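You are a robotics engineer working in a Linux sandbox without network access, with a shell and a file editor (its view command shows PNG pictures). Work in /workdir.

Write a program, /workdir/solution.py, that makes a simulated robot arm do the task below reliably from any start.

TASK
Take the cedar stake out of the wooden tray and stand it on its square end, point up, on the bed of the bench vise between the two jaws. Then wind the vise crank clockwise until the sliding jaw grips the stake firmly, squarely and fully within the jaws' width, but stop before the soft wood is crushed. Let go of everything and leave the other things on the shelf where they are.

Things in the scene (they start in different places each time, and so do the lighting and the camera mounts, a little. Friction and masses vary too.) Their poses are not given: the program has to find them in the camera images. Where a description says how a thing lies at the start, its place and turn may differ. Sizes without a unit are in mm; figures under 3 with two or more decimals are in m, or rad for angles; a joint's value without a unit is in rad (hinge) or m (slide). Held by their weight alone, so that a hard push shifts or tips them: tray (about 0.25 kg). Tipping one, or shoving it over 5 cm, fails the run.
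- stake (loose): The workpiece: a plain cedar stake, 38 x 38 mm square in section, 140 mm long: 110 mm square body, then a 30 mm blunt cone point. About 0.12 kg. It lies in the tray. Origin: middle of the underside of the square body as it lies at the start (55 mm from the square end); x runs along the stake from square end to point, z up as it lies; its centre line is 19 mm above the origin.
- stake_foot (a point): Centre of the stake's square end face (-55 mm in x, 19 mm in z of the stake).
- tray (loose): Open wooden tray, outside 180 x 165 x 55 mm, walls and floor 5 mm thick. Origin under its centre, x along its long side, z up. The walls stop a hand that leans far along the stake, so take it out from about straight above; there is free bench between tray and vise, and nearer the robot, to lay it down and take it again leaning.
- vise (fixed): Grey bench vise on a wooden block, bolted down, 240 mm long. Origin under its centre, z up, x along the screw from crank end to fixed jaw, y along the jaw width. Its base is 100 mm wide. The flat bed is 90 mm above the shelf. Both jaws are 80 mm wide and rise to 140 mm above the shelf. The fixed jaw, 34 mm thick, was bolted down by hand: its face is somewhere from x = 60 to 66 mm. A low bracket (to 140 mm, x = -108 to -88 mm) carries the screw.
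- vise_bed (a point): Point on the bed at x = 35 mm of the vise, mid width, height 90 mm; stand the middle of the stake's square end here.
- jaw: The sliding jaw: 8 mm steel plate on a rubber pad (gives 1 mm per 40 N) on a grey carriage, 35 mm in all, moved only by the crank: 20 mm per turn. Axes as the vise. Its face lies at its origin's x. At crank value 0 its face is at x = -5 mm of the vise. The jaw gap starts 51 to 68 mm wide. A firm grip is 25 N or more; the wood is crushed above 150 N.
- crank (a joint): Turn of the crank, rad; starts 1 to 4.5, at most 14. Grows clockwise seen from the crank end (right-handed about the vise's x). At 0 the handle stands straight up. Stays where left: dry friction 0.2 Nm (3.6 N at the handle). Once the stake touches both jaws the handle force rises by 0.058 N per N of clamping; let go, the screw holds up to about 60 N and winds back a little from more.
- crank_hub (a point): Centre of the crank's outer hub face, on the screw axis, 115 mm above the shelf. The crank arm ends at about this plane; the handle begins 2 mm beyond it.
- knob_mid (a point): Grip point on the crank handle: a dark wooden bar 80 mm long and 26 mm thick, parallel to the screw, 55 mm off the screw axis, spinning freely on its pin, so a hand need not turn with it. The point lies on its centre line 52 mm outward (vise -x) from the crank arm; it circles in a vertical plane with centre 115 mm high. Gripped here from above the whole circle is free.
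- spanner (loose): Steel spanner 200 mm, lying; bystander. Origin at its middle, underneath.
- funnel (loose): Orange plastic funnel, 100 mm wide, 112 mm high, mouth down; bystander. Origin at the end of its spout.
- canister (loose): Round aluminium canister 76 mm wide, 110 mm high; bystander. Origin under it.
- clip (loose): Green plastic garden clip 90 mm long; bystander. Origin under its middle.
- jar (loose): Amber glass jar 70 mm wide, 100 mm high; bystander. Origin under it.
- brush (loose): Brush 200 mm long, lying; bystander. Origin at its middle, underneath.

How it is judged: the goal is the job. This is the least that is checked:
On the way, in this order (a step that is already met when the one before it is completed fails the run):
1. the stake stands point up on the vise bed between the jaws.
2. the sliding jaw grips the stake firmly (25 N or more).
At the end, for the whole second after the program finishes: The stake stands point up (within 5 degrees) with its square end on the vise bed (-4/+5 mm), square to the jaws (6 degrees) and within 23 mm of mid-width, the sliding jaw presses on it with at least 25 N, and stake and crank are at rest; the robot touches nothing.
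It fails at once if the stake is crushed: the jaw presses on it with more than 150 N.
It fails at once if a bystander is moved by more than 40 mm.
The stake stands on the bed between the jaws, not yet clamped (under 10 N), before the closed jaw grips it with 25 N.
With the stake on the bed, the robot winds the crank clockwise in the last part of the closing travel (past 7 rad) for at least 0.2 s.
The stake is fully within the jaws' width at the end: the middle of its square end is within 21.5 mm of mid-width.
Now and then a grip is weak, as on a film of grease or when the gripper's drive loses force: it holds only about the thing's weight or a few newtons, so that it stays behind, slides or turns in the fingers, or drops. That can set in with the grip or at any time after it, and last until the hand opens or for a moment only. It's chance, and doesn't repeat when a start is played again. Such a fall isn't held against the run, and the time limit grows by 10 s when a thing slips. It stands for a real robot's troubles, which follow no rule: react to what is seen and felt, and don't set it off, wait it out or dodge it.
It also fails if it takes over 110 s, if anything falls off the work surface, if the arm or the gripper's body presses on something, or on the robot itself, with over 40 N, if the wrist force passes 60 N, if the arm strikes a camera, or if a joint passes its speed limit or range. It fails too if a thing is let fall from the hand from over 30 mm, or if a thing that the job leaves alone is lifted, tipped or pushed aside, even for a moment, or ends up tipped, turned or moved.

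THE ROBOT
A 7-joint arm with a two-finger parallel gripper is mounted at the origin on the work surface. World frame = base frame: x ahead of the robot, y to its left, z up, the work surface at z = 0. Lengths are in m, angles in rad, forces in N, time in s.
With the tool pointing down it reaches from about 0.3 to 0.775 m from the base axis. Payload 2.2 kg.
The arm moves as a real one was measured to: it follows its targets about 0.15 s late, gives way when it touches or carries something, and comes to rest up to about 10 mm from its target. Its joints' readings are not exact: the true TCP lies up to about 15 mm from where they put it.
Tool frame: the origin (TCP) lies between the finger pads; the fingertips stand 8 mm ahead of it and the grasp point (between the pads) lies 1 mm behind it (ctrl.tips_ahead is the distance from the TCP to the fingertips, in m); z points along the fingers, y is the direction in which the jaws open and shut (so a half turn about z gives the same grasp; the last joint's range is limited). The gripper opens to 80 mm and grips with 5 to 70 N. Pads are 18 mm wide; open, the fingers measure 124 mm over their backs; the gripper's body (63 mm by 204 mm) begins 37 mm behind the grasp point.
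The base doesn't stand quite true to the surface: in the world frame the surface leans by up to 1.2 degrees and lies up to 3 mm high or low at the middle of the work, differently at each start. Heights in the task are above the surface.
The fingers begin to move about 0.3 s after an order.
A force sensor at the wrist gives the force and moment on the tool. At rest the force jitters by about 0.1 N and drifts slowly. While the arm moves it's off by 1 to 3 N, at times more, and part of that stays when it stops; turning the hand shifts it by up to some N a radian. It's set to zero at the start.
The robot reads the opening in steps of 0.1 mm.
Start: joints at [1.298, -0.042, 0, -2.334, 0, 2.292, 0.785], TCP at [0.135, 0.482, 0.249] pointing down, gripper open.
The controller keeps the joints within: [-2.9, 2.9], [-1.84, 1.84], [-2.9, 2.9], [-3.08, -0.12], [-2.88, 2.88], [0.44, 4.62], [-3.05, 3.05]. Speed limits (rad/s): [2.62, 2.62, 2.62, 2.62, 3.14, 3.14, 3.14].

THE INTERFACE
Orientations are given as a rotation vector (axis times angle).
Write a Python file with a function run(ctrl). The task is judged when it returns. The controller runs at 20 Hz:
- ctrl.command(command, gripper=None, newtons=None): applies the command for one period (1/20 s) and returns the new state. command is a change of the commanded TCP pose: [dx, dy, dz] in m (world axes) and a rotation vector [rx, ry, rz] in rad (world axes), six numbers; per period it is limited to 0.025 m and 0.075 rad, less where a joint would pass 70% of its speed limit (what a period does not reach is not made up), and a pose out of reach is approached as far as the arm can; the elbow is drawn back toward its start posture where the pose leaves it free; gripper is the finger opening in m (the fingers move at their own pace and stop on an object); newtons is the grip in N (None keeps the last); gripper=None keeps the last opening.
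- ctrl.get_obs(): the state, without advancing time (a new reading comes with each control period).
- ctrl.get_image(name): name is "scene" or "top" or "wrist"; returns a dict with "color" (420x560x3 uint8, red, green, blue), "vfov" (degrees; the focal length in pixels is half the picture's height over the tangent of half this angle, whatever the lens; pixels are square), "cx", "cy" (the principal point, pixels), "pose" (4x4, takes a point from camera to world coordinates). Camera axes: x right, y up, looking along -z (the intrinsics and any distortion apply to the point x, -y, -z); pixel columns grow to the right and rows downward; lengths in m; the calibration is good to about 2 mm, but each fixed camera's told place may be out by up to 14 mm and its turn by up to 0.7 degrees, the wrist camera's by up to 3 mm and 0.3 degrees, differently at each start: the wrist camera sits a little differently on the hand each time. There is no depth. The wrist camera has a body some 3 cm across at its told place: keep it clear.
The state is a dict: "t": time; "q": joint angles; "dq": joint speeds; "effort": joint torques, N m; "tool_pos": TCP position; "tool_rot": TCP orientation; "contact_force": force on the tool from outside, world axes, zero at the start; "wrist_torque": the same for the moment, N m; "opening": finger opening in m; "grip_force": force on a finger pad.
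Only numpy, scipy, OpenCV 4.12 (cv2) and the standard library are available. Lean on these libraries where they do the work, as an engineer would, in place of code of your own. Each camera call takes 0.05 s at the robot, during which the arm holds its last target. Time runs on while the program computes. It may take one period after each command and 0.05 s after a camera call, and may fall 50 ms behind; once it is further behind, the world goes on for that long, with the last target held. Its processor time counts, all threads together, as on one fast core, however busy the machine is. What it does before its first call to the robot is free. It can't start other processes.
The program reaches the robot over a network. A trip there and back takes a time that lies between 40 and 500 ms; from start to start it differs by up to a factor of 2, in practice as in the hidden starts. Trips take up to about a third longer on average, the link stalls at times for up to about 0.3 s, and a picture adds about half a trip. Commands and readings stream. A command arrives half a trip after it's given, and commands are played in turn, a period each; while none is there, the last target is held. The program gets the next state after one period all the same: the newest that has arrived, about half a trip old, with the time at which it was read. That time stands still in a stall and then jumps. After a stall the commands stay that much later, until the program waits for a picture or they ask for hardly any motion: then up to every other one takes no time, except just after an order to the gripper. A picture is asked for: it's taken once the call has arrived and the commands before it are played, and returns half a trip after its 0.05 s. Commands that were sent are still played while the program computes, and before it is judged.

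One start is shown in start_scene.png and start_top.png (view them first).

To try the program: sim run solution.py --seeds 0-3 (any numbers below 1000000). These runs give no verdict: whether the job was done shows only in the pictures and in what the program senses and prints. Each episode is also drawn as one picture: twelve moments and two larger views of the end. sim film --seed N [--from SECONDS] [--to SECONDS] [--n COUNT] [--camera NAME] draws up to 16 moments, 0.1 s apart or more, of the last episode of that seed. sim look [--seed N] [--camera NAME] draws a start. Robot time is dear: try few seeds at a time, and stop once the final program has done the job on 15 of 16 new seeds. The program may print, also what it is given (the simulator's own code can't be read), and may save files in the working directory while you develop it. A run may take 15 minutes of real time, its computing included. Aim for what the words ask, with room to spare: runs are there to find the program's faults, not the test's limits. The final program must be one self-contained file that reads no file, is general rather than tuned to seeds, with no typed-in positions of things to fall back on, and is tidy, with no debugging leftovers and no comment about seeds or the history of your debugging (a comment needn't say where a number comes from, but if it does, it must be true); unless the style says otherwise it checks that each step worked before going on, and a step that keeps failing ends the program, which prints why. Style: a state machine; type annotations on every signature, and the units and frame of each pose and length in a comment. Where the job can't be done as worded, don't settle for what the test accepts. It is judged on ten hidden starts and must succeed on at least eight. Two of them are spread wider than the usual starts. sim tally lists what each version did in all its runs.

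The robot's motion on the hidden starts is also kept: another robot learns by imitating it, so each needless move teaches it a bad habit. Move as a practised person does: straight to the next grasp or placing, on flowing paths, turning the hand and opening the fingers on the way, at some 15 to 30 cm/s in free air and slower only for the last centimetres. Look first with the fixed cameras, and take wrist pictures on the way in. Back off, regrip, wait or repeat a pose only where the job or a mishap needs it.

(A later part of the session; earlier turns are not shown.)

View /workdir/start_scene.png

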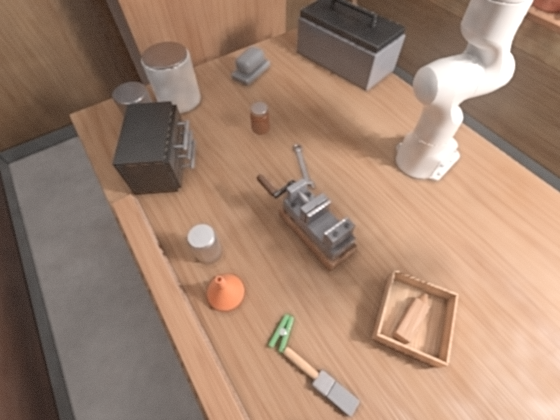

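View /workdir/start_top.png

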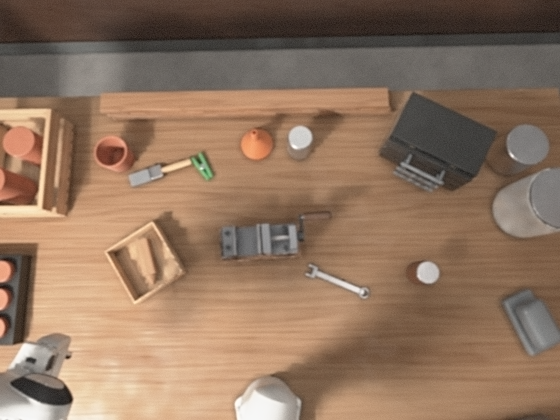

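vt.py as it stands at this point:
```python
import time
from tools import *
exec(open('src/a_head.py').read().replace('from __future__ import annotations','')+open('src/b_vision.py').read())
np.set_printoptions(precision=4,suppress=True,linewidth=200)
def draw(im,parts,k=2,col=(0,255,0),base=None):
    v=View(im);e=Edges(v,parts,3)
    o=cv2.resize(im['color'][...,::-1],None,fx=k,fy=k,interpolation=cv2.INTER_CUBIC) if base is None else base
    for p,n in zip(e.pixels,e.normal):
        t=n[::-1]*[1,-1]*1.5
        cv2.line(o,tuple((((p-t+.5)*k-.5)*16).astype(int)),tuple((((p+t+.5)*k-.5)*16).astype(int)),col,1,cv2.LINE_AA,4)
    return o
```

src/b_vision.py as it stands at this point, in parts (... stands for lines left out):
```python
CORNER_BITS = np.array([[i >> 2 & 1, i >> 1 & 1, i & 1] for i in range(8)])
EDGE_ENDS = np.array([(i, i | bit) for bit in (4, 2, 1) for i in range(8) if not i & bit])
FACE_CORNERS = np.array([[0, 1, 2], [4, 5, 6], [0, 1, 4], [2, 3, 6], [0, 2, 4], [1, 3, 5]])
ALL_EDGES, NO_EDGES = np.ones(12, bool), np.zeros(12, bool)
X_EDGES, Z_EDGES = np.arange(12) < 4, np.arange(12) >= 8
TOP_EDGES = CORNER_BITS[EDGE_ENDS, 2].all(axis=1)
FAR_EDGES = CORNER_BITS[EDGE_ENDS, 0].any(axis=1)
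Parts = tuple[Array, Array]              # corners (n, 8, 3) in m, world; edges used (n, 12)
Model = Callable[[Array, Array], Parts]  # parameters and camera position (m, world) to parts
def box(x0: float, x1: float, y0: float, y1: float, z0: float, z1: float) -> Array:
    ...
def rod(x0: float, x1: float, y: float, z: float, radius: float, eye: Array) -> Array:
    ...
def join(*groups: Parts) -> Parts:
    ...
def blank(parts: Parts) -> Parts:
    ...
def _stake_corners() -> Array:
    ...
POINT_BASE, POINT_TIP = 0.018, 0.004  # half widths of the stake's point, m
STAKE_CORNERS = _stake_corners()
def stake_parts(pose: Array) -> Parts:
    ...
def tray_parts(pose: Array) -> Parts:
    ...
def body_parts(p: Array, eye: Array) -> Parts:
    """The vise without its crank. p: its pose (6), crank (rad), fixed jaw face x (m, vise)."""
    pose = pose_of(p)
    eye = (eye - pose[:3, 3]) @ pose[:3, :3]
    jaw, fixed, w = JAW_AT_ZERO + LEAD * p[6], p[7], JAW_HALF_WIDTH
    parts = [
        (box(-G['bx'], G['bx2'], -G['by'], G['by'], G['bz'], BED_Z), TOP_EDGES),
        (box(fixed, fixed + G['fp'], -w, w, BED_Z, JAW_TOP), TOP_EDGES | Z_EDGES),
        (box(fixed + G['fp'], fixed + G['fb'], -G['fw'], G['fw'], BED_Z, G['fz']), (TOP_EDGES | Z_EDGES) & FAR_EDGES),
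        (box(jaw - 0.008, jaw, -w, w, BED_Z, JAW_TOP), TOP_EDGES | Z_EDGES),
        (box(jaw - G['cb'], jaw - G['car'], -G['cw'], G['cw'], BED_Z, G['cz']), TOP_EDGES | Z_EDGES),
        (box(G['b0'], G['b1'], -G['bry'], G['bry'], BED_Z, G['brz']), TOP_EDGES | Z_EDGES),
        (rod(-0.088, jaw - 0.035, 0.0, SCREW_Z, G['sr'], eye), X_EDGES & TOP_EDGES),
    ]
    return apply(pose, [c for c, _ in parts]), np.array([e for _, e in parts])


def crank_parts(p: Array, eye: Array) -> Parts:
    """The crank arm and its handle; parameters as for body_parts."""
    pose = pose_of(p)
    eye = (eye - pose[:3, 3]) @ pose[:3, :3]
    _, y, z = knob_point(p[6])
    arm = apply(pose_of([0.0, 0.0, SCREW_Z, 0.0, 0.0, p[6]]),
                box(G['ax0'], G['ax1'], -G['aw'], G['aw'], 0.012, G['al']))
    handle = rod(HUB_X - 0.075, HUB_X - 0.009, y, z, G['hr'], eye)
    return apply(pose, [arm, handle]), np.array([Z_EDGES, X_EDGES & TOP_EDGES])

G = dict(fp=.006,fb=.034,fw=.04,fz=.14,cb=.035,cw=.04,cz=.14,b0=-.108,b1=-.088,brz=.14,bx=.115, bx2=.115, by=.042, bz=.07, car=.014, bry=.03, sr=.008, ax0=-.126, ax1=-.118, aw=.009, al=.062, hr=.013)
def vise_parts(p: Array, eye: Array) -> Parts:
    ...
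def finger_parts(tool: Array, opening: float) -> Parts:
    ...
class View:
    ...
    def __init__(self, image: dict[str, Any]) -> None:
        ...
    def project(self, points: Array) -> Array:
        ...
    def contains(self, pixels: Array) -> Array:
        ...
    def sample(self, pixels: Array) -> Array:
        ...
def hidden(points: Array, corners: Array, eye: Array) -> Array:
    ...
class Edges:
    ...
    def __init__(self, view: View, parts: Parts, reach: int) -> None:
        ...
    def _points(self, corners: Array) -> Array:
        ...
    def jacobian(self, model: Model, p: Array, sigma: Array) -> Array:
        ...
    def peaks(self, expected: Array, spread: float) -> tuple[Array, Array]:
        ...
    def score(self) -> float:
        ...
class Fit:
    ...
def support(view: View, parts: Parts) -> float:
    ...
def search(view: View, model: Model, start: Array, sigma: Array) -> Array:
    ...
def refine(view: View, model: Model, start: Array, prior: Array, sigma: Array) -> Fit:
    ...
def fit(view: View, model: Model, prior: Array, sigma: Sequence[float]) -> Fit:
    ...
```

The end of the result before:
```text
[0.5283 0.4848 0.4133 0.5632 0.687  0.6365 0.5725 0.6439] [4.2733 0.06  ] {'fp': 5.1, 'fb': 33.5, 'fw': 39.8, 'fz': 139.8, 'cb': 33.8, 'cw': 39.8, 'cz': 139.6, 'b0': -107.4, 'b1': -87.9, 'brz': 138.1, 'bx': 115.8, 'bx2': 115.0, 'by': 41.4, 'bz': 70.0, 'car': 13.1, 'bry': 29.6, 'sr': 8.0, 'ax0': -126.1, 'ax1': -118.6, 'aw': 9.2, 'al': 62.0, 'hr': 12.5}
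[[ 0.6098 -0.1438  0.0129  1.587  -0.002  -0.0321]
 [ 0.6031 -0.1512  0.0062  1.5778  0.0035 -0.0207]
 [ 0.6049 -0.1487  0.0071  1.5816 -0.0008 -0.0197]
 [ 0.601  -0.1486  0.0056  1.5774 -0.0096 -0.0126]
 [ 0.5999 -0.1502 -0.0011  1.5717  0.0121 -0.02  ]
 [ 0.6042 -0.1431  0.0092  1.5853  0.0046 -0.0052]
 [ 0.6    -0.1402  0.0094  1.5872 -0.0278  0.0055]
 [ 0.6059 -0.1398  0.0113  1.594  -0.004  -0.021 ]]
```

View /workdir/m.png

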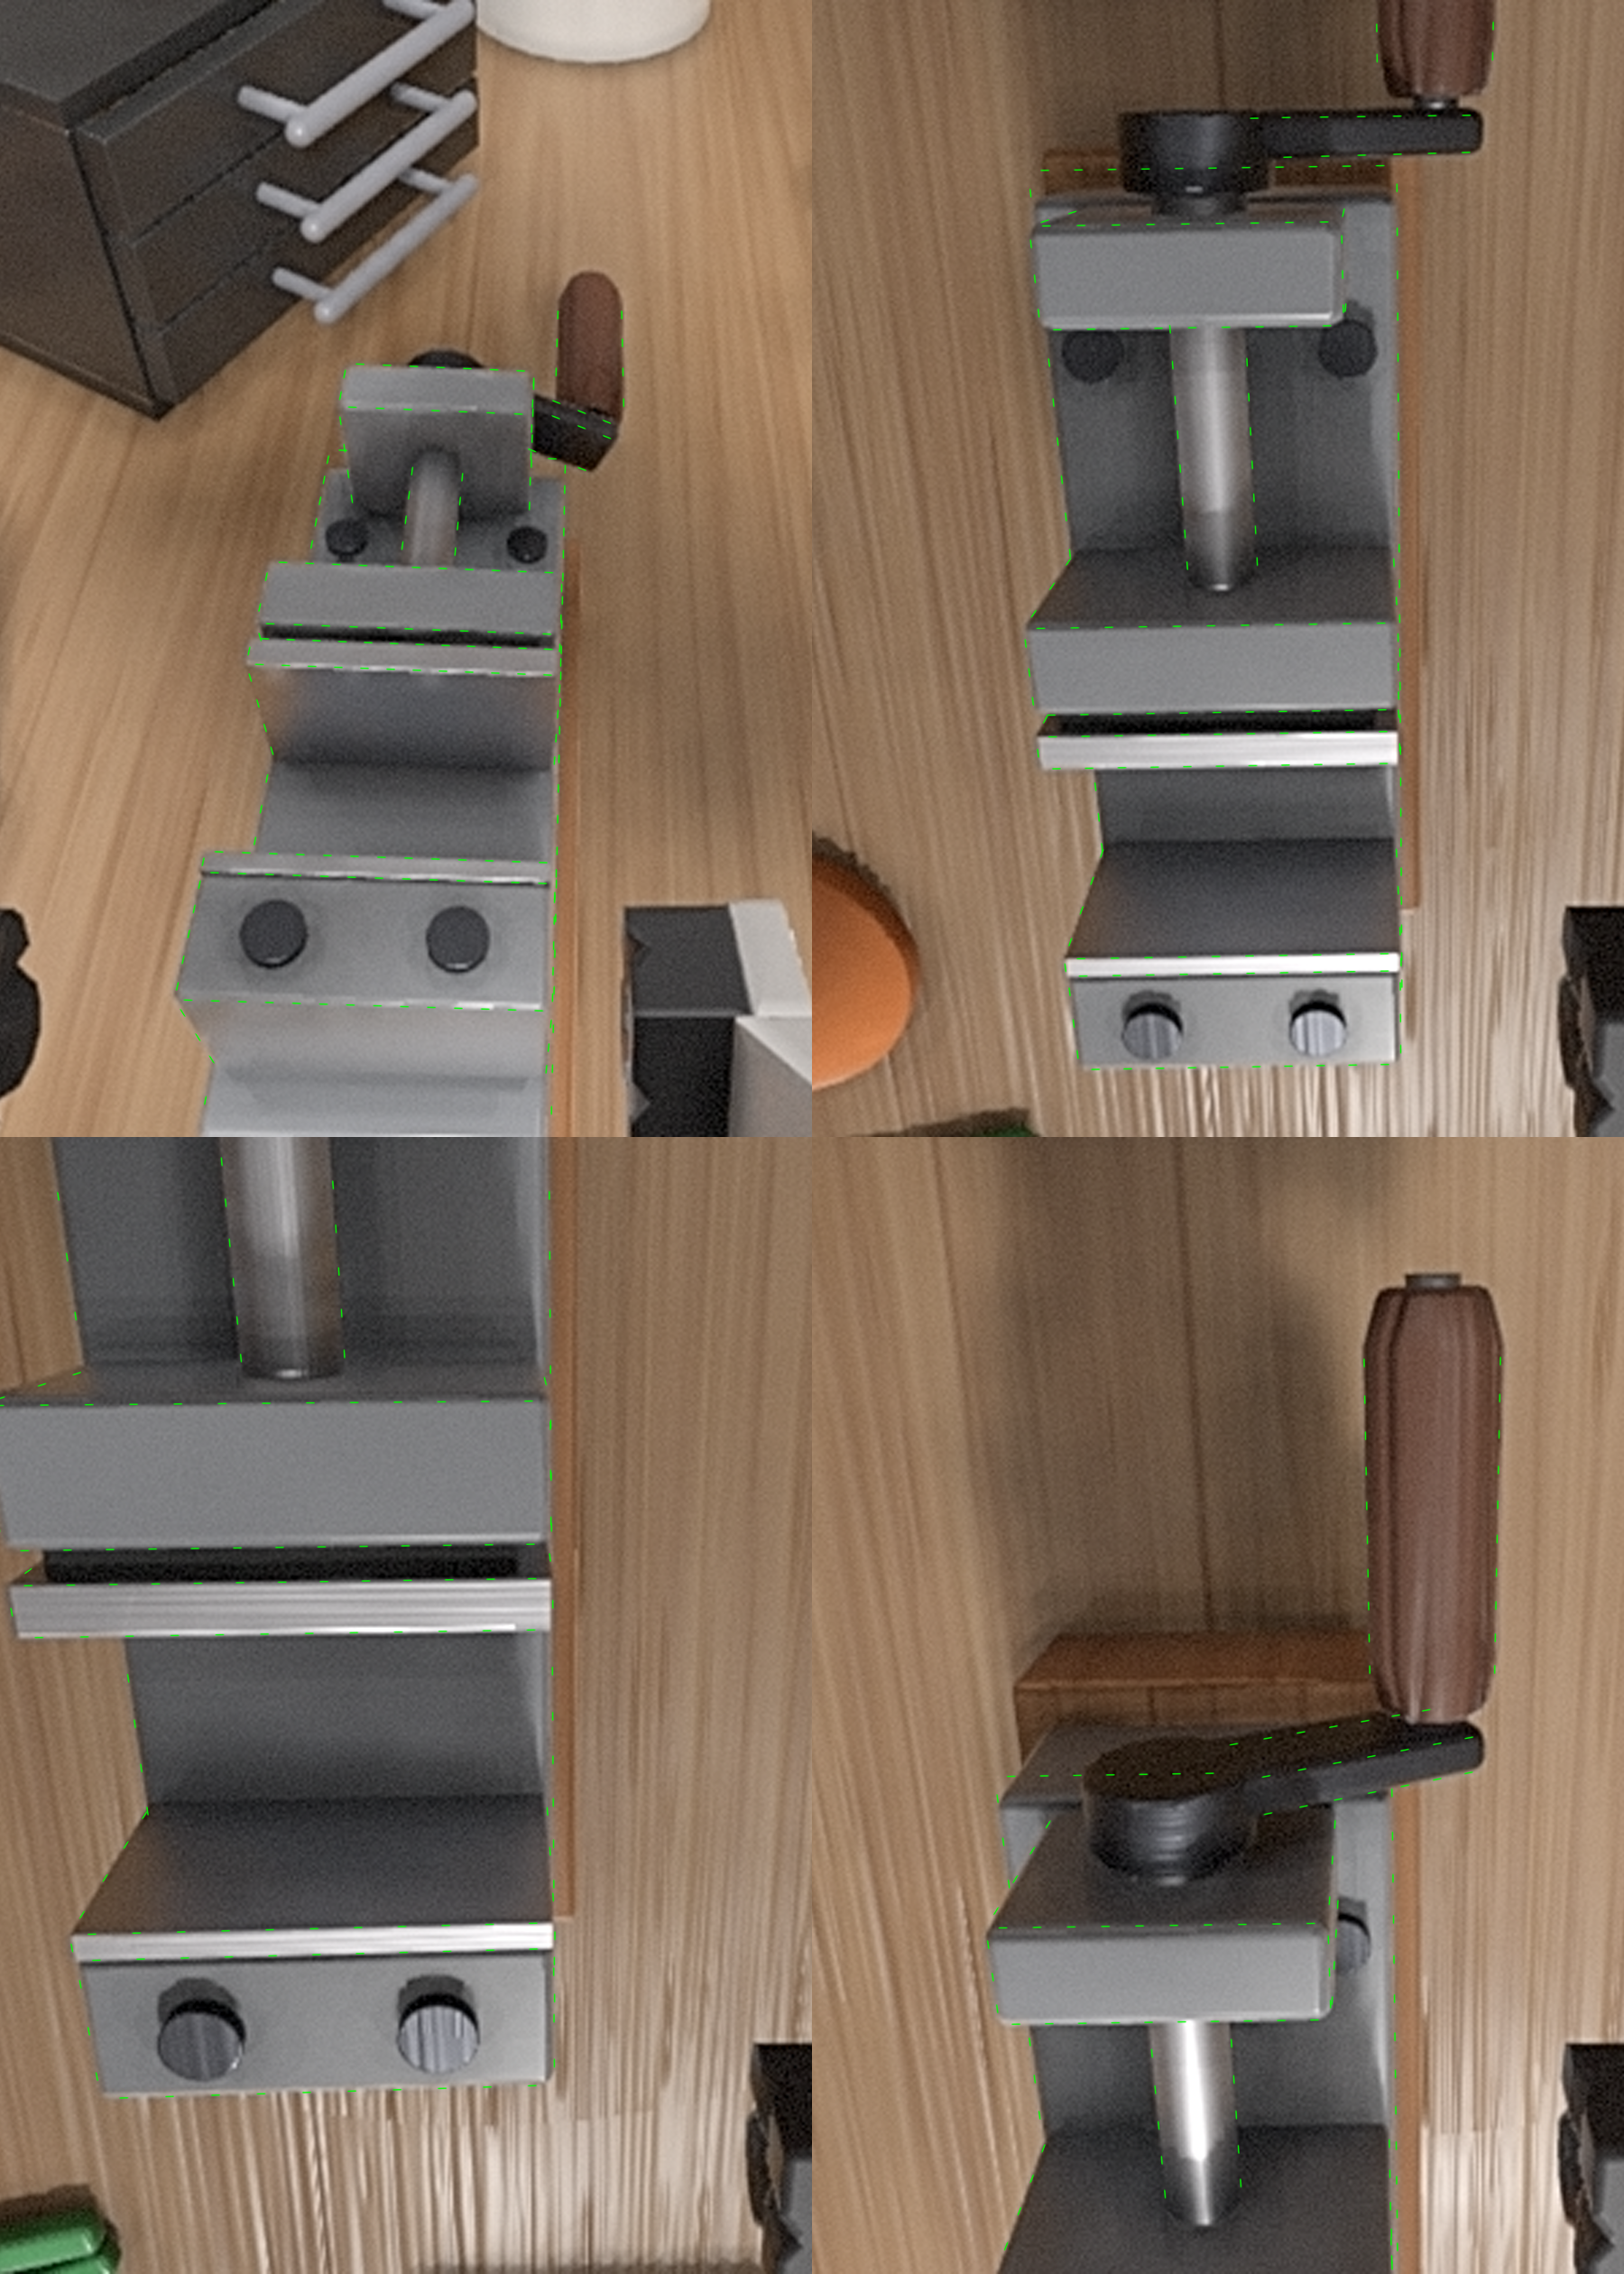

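```bash
cd /workdir; python3 - <<'E'
s=open('src/b_vision.py').read()
a=s.index("    parts = [\n        (box(-G");b=s.index("    return apply(pose, [c for")
s=s[:a]+"""    upper = TOP_EDGES | Z_EDGES
    parts = [
        (box(-0.110, 0.115, -0.0415, 0.0415, 0.070, BED_Z), TOP_EDGES & X_EDGES),
        (box(fixed, fixed + 0.005, -w, w, BED_Z, JAW_TOP), upper),
        (box(fixed + 0.005, fixed + 0.0335, -w, w, BED_Z, JAW_TOP), upper & FAR_EDGES),
        (box(jaw - 0.008, jaw, -w, w, BED_Z, JAW_TOP), upper),
        (box(jaw - 0.034, jaw - 0.013, -w, w, BED_Z, JAW_TOP), upper),
        (box(-0.1075, -0.088, -0.0296, 0.0296, BED_Z, 0.1385), upper),
        (rod(-0.088, jaw - 0.035, 0.0, SCREW_Z, 0.008, eye), X_EDGES & TOP_EDGES),
    ]
"""+s[b:]
s=s.replace("box(G['ax0'], G['ax1'], -G['aw'], G['aw'], 0.012, G['al'])","box(HUB_X, HUB_X + 0.0075, -0.009, 0.009, 0.012, 0.062)").replace("G['hr']","0.0125")
import re
s=re.sub(r"G = dict.*\n","",s)
open('src/b_vision.py','w').write(s)
E
cat > src/c_find.py <<'E'

# ---------------------------------------------------------------------------------------------
# Finding things with the fixed cameras
# ---------------------------------------------------------------------------------------------

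CELL = 0.004  # of the plan views, m
PLAN = np.stack(np.meshgrid(np.arange(0.15, 0.87, CELL), np.arange(-0.62, 0.72, CELL),
                            indexing="ij"), axis=-1)  # x, y of each cell, m, world
IN_REACH = (np.linalg.norm(PLAN, axis=-1) > 0.26) & (np.linalg.norm(PLAN, axis=-1) < 0.84)


def plan_view(view: View, z: float) -> Array:
    """The picture redrawn on the level plane at height z (m, world)."""
    return view.sample(view.project(np.dstack([PLAN, np.full(PLAN.shape[:2], z)])))


def stencil(yaw: float, size: float) -> tuple[Array, Array]:
    """x and y (m) in a frame turned by yaw, over a square of plan cells of this half size (m)."""
    ticks = CELL * np.arange(-round(size / CELL), round(size / CELL) + 1)
    x, y = np.meshgrid(ticks, ticks, indexing="ij")
    return x * np.cos(yaw) + y * np.sin(yaw), y * np.cos(yaw) - x * np.sin(yaw)


def contrast(image: Array, inside: Array, around: Array) -> Array:
    """At every cell, the mean under the stencil `inside` less the mean under `around`."""
    return cv2.filter2D(image, -1, np.float32(inside / inside.sum() - around / around.sum()))


def best_places(response: Callable[[float], Array], yaws: Array, allowed: Array, count: int = 1) -> list[Array]:
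    """The strongest well-separated responses, each as x, y (m, world) and yaw."""
    maps = np.array([response(yaw) for yaw in yaws])
    merit, places = np.where(allowed, maps.max(axis=0), -np.inf), []
    for _ in range(count):
        i, j = np.unravel_index(merit.argmax(), merit.shape)
        places.append(np.r_[PLAN[i, j], yaws[maps[:, i, j].argmax()]])
        merit[np.linalg.norm(PLAN - PLAN[i, j], axis=-1) < 0.04] = -np.inf
    return places


def scan_crank(views: Sequence[tuple[View, Array]], angles: Array, obstacles: Sequence[Parts] = ()) -> float:
    """The crank angle that the pictures support best, each with its own vise parameters."""
    def merit(angle: float) -> float:
        total = 0.0
        for view, p in views:
            q = np.r_[p[:6], angle, p[7]]
            body, crank = body_parts(q, view.eye), crank_parts(q, view.eye)
            total += support(view, join(blank(body), crank, *obstacles))
            total += support(view, join(body, *obstacles))
        return total
    return float(max(angles, key=merit))


def find_vise(top: View) -> Fit:
    """The vise as a long grey patch, then its model; parameters as for body_parts."""
    plan = plan_view(top, 0.125)
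    grey = np.exp(-(plan[..., 1] ** 2 + plan[..., 2] ** 2) / 0.3 ** 2)

    def response(yaw: float) -> Array:
        x, y = stencil(yaw, 0.16)
        inside = (abs(x) < 0.108) & (abs(y) < 0.041)
        return contrast(grey, inside, (abs(x) < 0.135) & (abs(y) < 0.068) & ~inside)

    x, y, yaw = best_places(response, np.radians(np.arange(0, 180, 7.5)), IN_REACH)[0]
    sigma = [0.006, 0.006, 0.0, 0.05, 0.0, 0.0, 0.8, 0.001]
    fits = [fit(top, body_parts, np.array([x, y, 0.0, a, 0.0, 0.0, 2.75, 0.063]), sigma)
            for a in (yaw, yaw - np.pi)]
    return max(fits, key=lambda f: f.score)


def find_tray(top: View) -> Fit:
    """The tray by its rim; parameters are its pose (6)."""
    plan = plan_view(top, TRAY_HEIGHT)
    dx, dy = cv2.Sobel(plan, -1, 0, 1), cv2.Sobel(plan, -1, 1, 0)
    xx, yy, xy = (dx * dx).sum(-1), (dy * dy).sum(-1), (dx * dy).sum(-1)
    norm = xx + yy + 0.5

    def response(yaw: float) -> Array:
        x, y = stencil(yaw, 0.13)
        a, b = TRAY_HALF - TRAY_WALL / 2
        ends = (abs(abs(x) - a) < 0.006) & (abs(y) < b)
        sides = (abs(abs(y) - b) < 0.006) & (abs(x) < a)
        return contrast(((xx - yy) * np.cos(2 * yaw) + 2 * xy * np.sin(2 * yaw)) / norm, ends, sides)

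    x, y, yaw = best_places(response, np.radians(np.arange(0, 180, 6)), IN_REACH)[0]
    fits = [fit(top, lambda p, eye: tray_parts(pose_of(p)), np.array([x, y, 0.0, a, 0.0, 0.0]),
                [0.004, 0.004, 0.0, 0.05, 0.0, 0.0]) for a in (yaw, yaw + np.pi / 2)]
    return max(fits, key=lambda f: f.score)


def fit_lying_stake(views: Sequence[View], place: Array, z: float, obstacles: Sequence[Parts]) -> Fit:
    """Fit a stake whose middle is near place (x, y in m, world; yaw), trying both ways round.

    z is the height of its centre line (m, world). The pose comes from the first view; the
    others help to tell the point from the square end.
    """
    def model(p: Array, eye: Array) -> Parts:
        return join(stake_parts(pose_of(p)), *obstacles)

    fits = []
    for yaw in (place[2], place[2] + np.pi):
        x, y = place[:2] - 0.008 * np.array([np.cos(yaw), np.sin(yaw)])
        first = fit(views[0], model, np.array([x, y, z, yaw, 0.0, 0.0]), [0.005, 0.005, 0, 0.08, 0, 0])
        others = [fit(v, model, first.p, [0.012, 0.012, 0, 0.02, 0, 0]).score for v in views[1:]]
        fits.append(Fit(first.p, float(np.mean([first.score, *others]))))
    print([round(f.score,3) for f in fits],end=' ')
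    return max(fits, key=lambda f: f.score)


def stake_response(image: Array) -> Callable[[float], Array]:
    """How much a stake-sized patch of a plan image stands out from its surroundings."""
    def response(yaw: float) -> Array:
        x, y = stencil(yaw, 0.085)
        inside = (abs(x) < 0.062) & (abs(y) < 0.018)
        return contrast(image, inside, (abs(x) < 0.076) & (abs(y) < 0.033) & ~inside)
    return response


def find_stake_in_tray(top: View, scene: View, tray: Array) -> Fit:
    """The reddish stake on the yellowish floor of the tray (at a pose); parameters are its pose."""
    plan = plan_view(top, 0.038)
    local = (PLAN - tray[:2, 3]) @ tray[:2, :2]
    place = best_places(stake_response(plan[..., 1] - plan[..., 2]), np.radians(np.arange(0, 180, 10)),
                        (abs(local) < TRAY_HALF - 0.015).all(axis=-1))[0]
    return fit_lying_stake([top, scene], place, TRAY_WALL + STAKE_SIDE / 2, [blank(tray_parts(tray))])

E
sed -i "s|open('src/b_vision.py').read())|open('src/b_vision.py').read()+open('src/c_find.py').read())|" vt.py
cat > t3.py <<'E'
from vt import *
O=[]
for s in list(range(900,908))+list(range(20,32)):
    D=load(f'p_{s}');t=time.process_time();top,sc=View(D['top']),View(D['scene'])
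    v=find_vise(top);t1=time.process_time();tr=find_tray(top);t2=time.process_time();st=find_stake_in_tray(top,sc,pose_of(tr.p));t3=time.process_time()
    j=v.p[6];v.p[6]=scan_crank([(top,v.p)],np.arange(.8,4.8,.15));t4=time.process_time()
    c=apply(np.linalg.inv(pose_of(tr.p))@pose_of(st.p),[[.04,.019,0],[.04,-.019,0]]);cl=(TRAY_HALF-.005-abs(c[:,:2])).min()
    print(s,v.p[[0,1,3,6]].round(2),'%.2f %.2f'%(j,v.score),tr.p[[0,1,3]].round(2),'%.2f'%tr.score,st.p[[0,1,3]].round(2),'clear %.3f'%cl,np.diff([t,t1,t2,t3,t4]).round(2))
    o=draw(D['top'],join(vise_parts(v.p,top.eye),tray_parts(pose_of(tr.p)),stake_parts(pose_of(st.p))),3)
    a=top.project(np.r_[tr.p[:2],0]).astype(int)*3;b=top.project(np.r_[v.p[:2]-[0,.04],.1]).astype(int)*3
    O.append(np.hstack([o[a[1]-130:a[1]+130,a[0]-130:a[0]+130],o[b[1]-130:b[1]+130,b[0]-200:b[0]+200]]))
cv2.imwrite('m.png',grid(O,3))
E
python3 t3.py
```

View /workdir/m.png

```text
[0.245, 0.242] 900 [ 0.58 -0.2   1.36  4.1 ] 3.82 0.22 [0.51 0.46 0.02] 0.36 [ 0.49  0.47 -0.04] clear 0.049 [0.09 0.14 0.07 0.02]
[0.209, 0.201] 901 [0.51 0.01 1.58 3.65] 3.63 0.27 [0.55 0.24 2.88] 0.37 [0.55 0.26 2.53] clear 0.035 [0.08 0.13 0.07 0.02]
[0.262, 0.283] 902 [ 0.61 -0.06  1.56  3.95] 3.48 0.23 [0.47 0.46 2.97] 0.43 [0.46 0.51 6.09] clear 0.013 [0.08 0.13 0.07 0.02]
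[0.178, 0.155] 903 [ 0.55 -0.05  1.51  1.25] 1.47 0.26 [0.38 0.3  0.18] 0.35 [0.4 0.3 2.9] clear 0.043 [0.08 0.13 0.07 0.02]
[0.22, 0.17] 904 [ 0.62 -0.1   1.52  2.15] 2.81 0.25 [0.46 0.25 3.06] 0.37 [ 0.44  0.25 -0.01] clear 0.055 [0.08 0.13 0.07 0.02]
[0.192, 0.199] 905 [ 0.54 -0.04  1.4   2.45] 2.63 0.27 [0.4  0.41 0.15] 0.38 [0.39 0.42 3.2 ] clear 0.037 [0.08 0.13 0.07 0.02]
[0.239, 0.236] 906 [ 0.53 -0.11  1.71  1.1 ] 2.27 0.24 [0.48 0.33 2.96] 0.37 [0.47 0.34 2.97] clear 0.030 [0.08 0.13 0.07 0.02]
[0.169, 0.267] 907 [0.43 0.   1.63 1.25] 2.15 0.32 [0.48 0.38 2.96] 0.39 [0.5  0.35 3.19] clear 0.021 [0.08 0.13 0.07 0.02]
[0.194, 0.173] 20 [ 0.51 -0.04  1.43  1.4 ] 2.36 0.28 [0.52 0.27 2.78] 0.37 [0.53 0.26 2.41] clear 0.054 [0.07 0.13 0.07 0.02]
[0.199, 0.195] 21 [ 0.47 -0.01  1.65  4.1 ] 3.61 0.29 [0.54 0.45 0.21] 0.38 [0.54 0.4  0.29] clear 0.018 [0.08 0.13 0.07 0.02]
[0.251, 0.274] 22 [ 0.45 -0.17  1.66  4.4 ] 4.03 0.28 [0.55 0.35 0.28] 0.36 [0.54 0.37 5.68] clear 0.047 [0.08 0.13 0.07 0.02]
[0.233, 0.221] 23 [ 0.46 -0.08  1.55  4.4 ] 4.03 0.27 [0.57 0.26 0.18] 0.35 [0.56 0.24 0.16] clear 0.036 [0.08 0.12 0.07 0.02]
[0.251, 0.236] 24 [ 0.59 -0.12  1.57  3.95] 3.07 0.20 [ 0.49  0.29 -0.03] 0.34 [0.48 0.29 0.21] clear 0.048 [0.08 0.12 0.07 0.02]
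[0.14, 0.121] 25 [ 0.51 -0.21  1.52  2.15] 2.76 0.24 [0.53 0.26 2.91] 0.38 [ 0.49  0.23 -0.01] clear 0.032 [0.08 0.12 0.07 0.02]
[0.179, 0.151] 26 [ 0.45 -0.15  1.68  2.45] 3.24 0.29 [0.41 0.42 0.07] 0.37 [0.39 0.42 0.1 ] clear 0.050 [0.07 0.12 0.07 0.02]
[0.187, 0.2] 27 [ 0.59 -0.    1.5   3.95] 3.32 0.25 [0.47 0.26 2.55] 0.39 [0.45 0.28 5.64] clear 0.048 [0.08 0.13 0.07 0.02]
[0.272, 0.231] 28 [ 0.45 -0.    1.4   3.95] 3.87 0.27 [0.54 0.43 0.56] 0.30 [0.53 0.43 0.61] clear 0.048 [0.07 0.12 0.07 0.02]
[0.103, 0.105] 29 [ 0.52 -0.08  1.75  2.6 ] 3.17 0.27 [0.53 0.29 0.51] 0.32 [0.54 0.22 5.82] clear -0.027 [0.07 0.12 0.07 0.02]
[0.245, 0.201] 30 [ 0.52 -0.15  1.65  2.45] 2.74 0.26 [0.47 0.38 0.01] 0.39 [ 0.46  0.39 -0.01] clear 0.050 [0.08 0.12 0.07 0.02]
[0.231, 0.246] 31 [ 0.51 -0.15  1.55  3.95] 3.60 0.26 [0.43 0.43 0.29] 0.36 [0.44 0.45 3.49] clear 0.040 [0.07 0.12 0.07 0.02]
```

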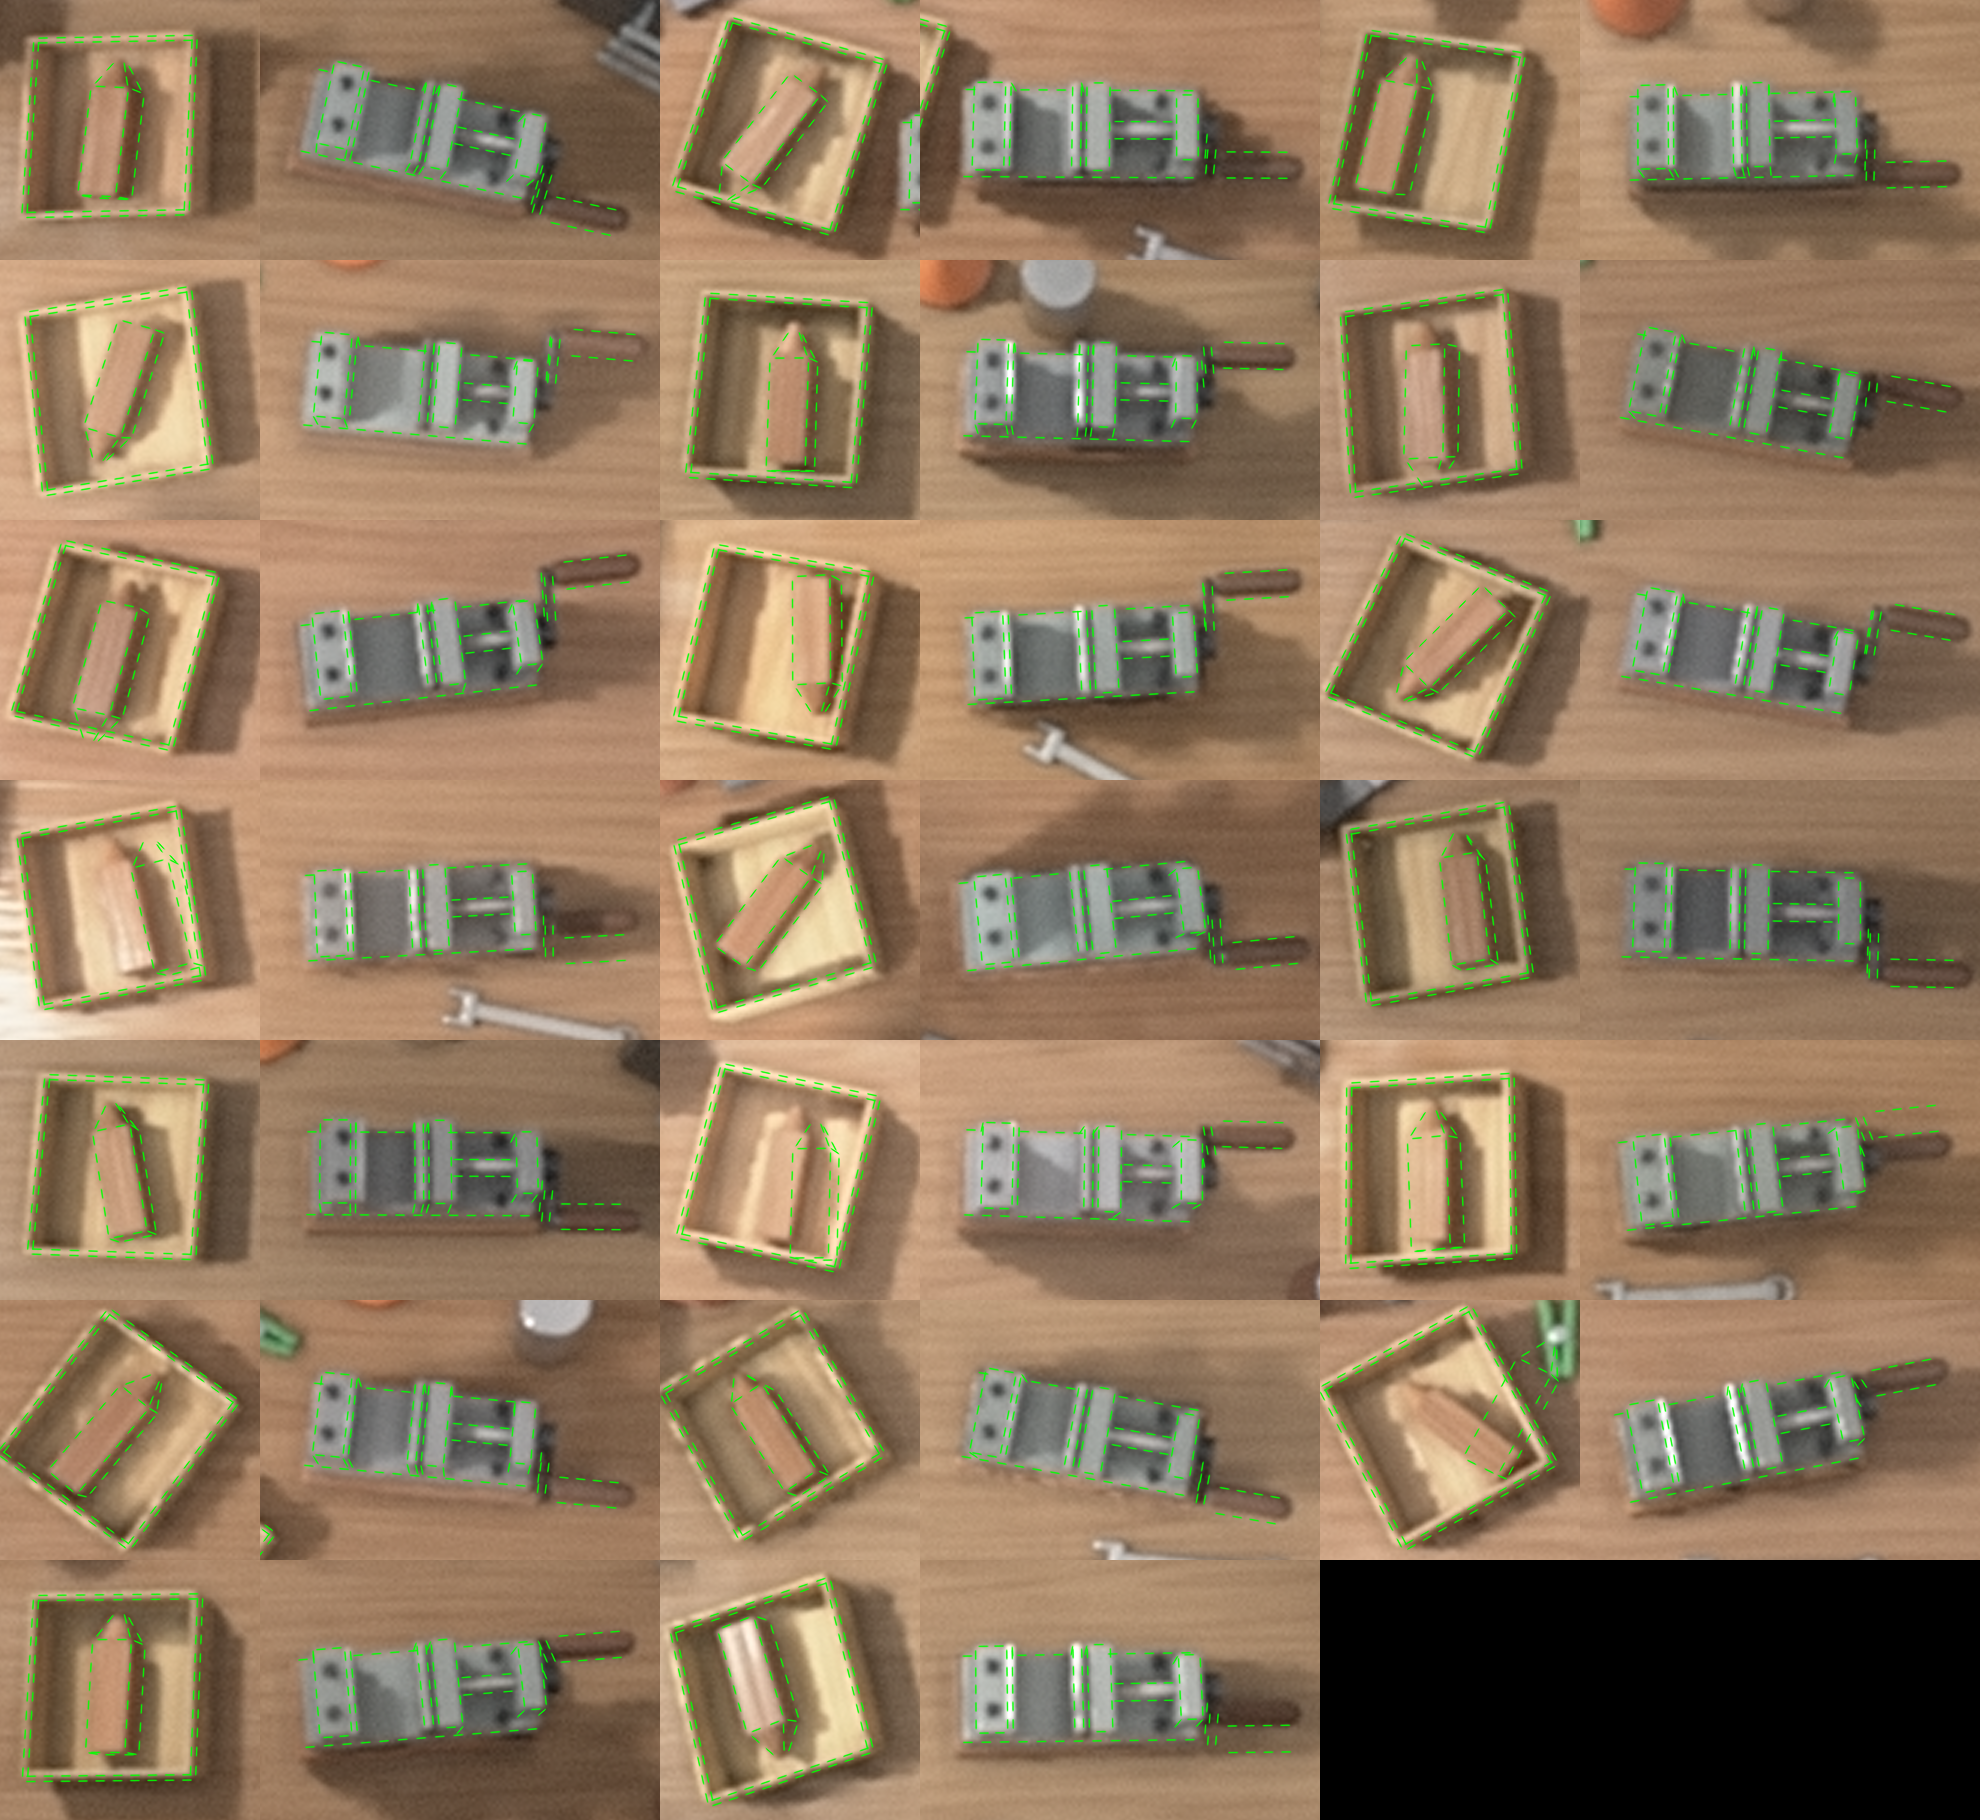

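```bash
cd /workdir; cat > t4.py <<'E'
from vt import *
O=[]
def hue(c):
    c=cv2.GaussianBlur(c.astype('f4'),(0,0),.7);return (c[...,0]-c[...,1])/np.maximum(c[...,0]-c[...,2],8)
for s in list(range(900,908))+list(range(20,32)):
    D=load(f'p_{s}');top=View(D['top']);tr=find_tray(top);row=[]
    for n in ('top','scene'):
        a=View(D[n]).project(np.r_[tr.p[:2],0]).astype(int);h=hue(D[n]['color'])
        h=cv2.applyColorMap(np.clip((h-.1)/.7*255,0,255).astype('u1'),cv2.COLORMAP_JET)
        row.append(cv2.resize(cv2.getRectSubPix(h,(110,110),(float(a[0]),float(a[1]))),None,fx=2,fy=2))
    O.append(np.hstack(row))
D=load('e_24');W=[cv2.resize(cv2.applyColorMap(np.clip((hue(D['im'][k][1]['color'])-.1)/.7*255,0,255).astype('u1'),cv2.COLORMAP_JET),(440,330)) for k in (0,2,3,8)]
cv2.imwrite('m.png',np.vstack([grid(O,4),np.hstack(W)]))
E
python3 t4.py
```

View /workdir/m.png

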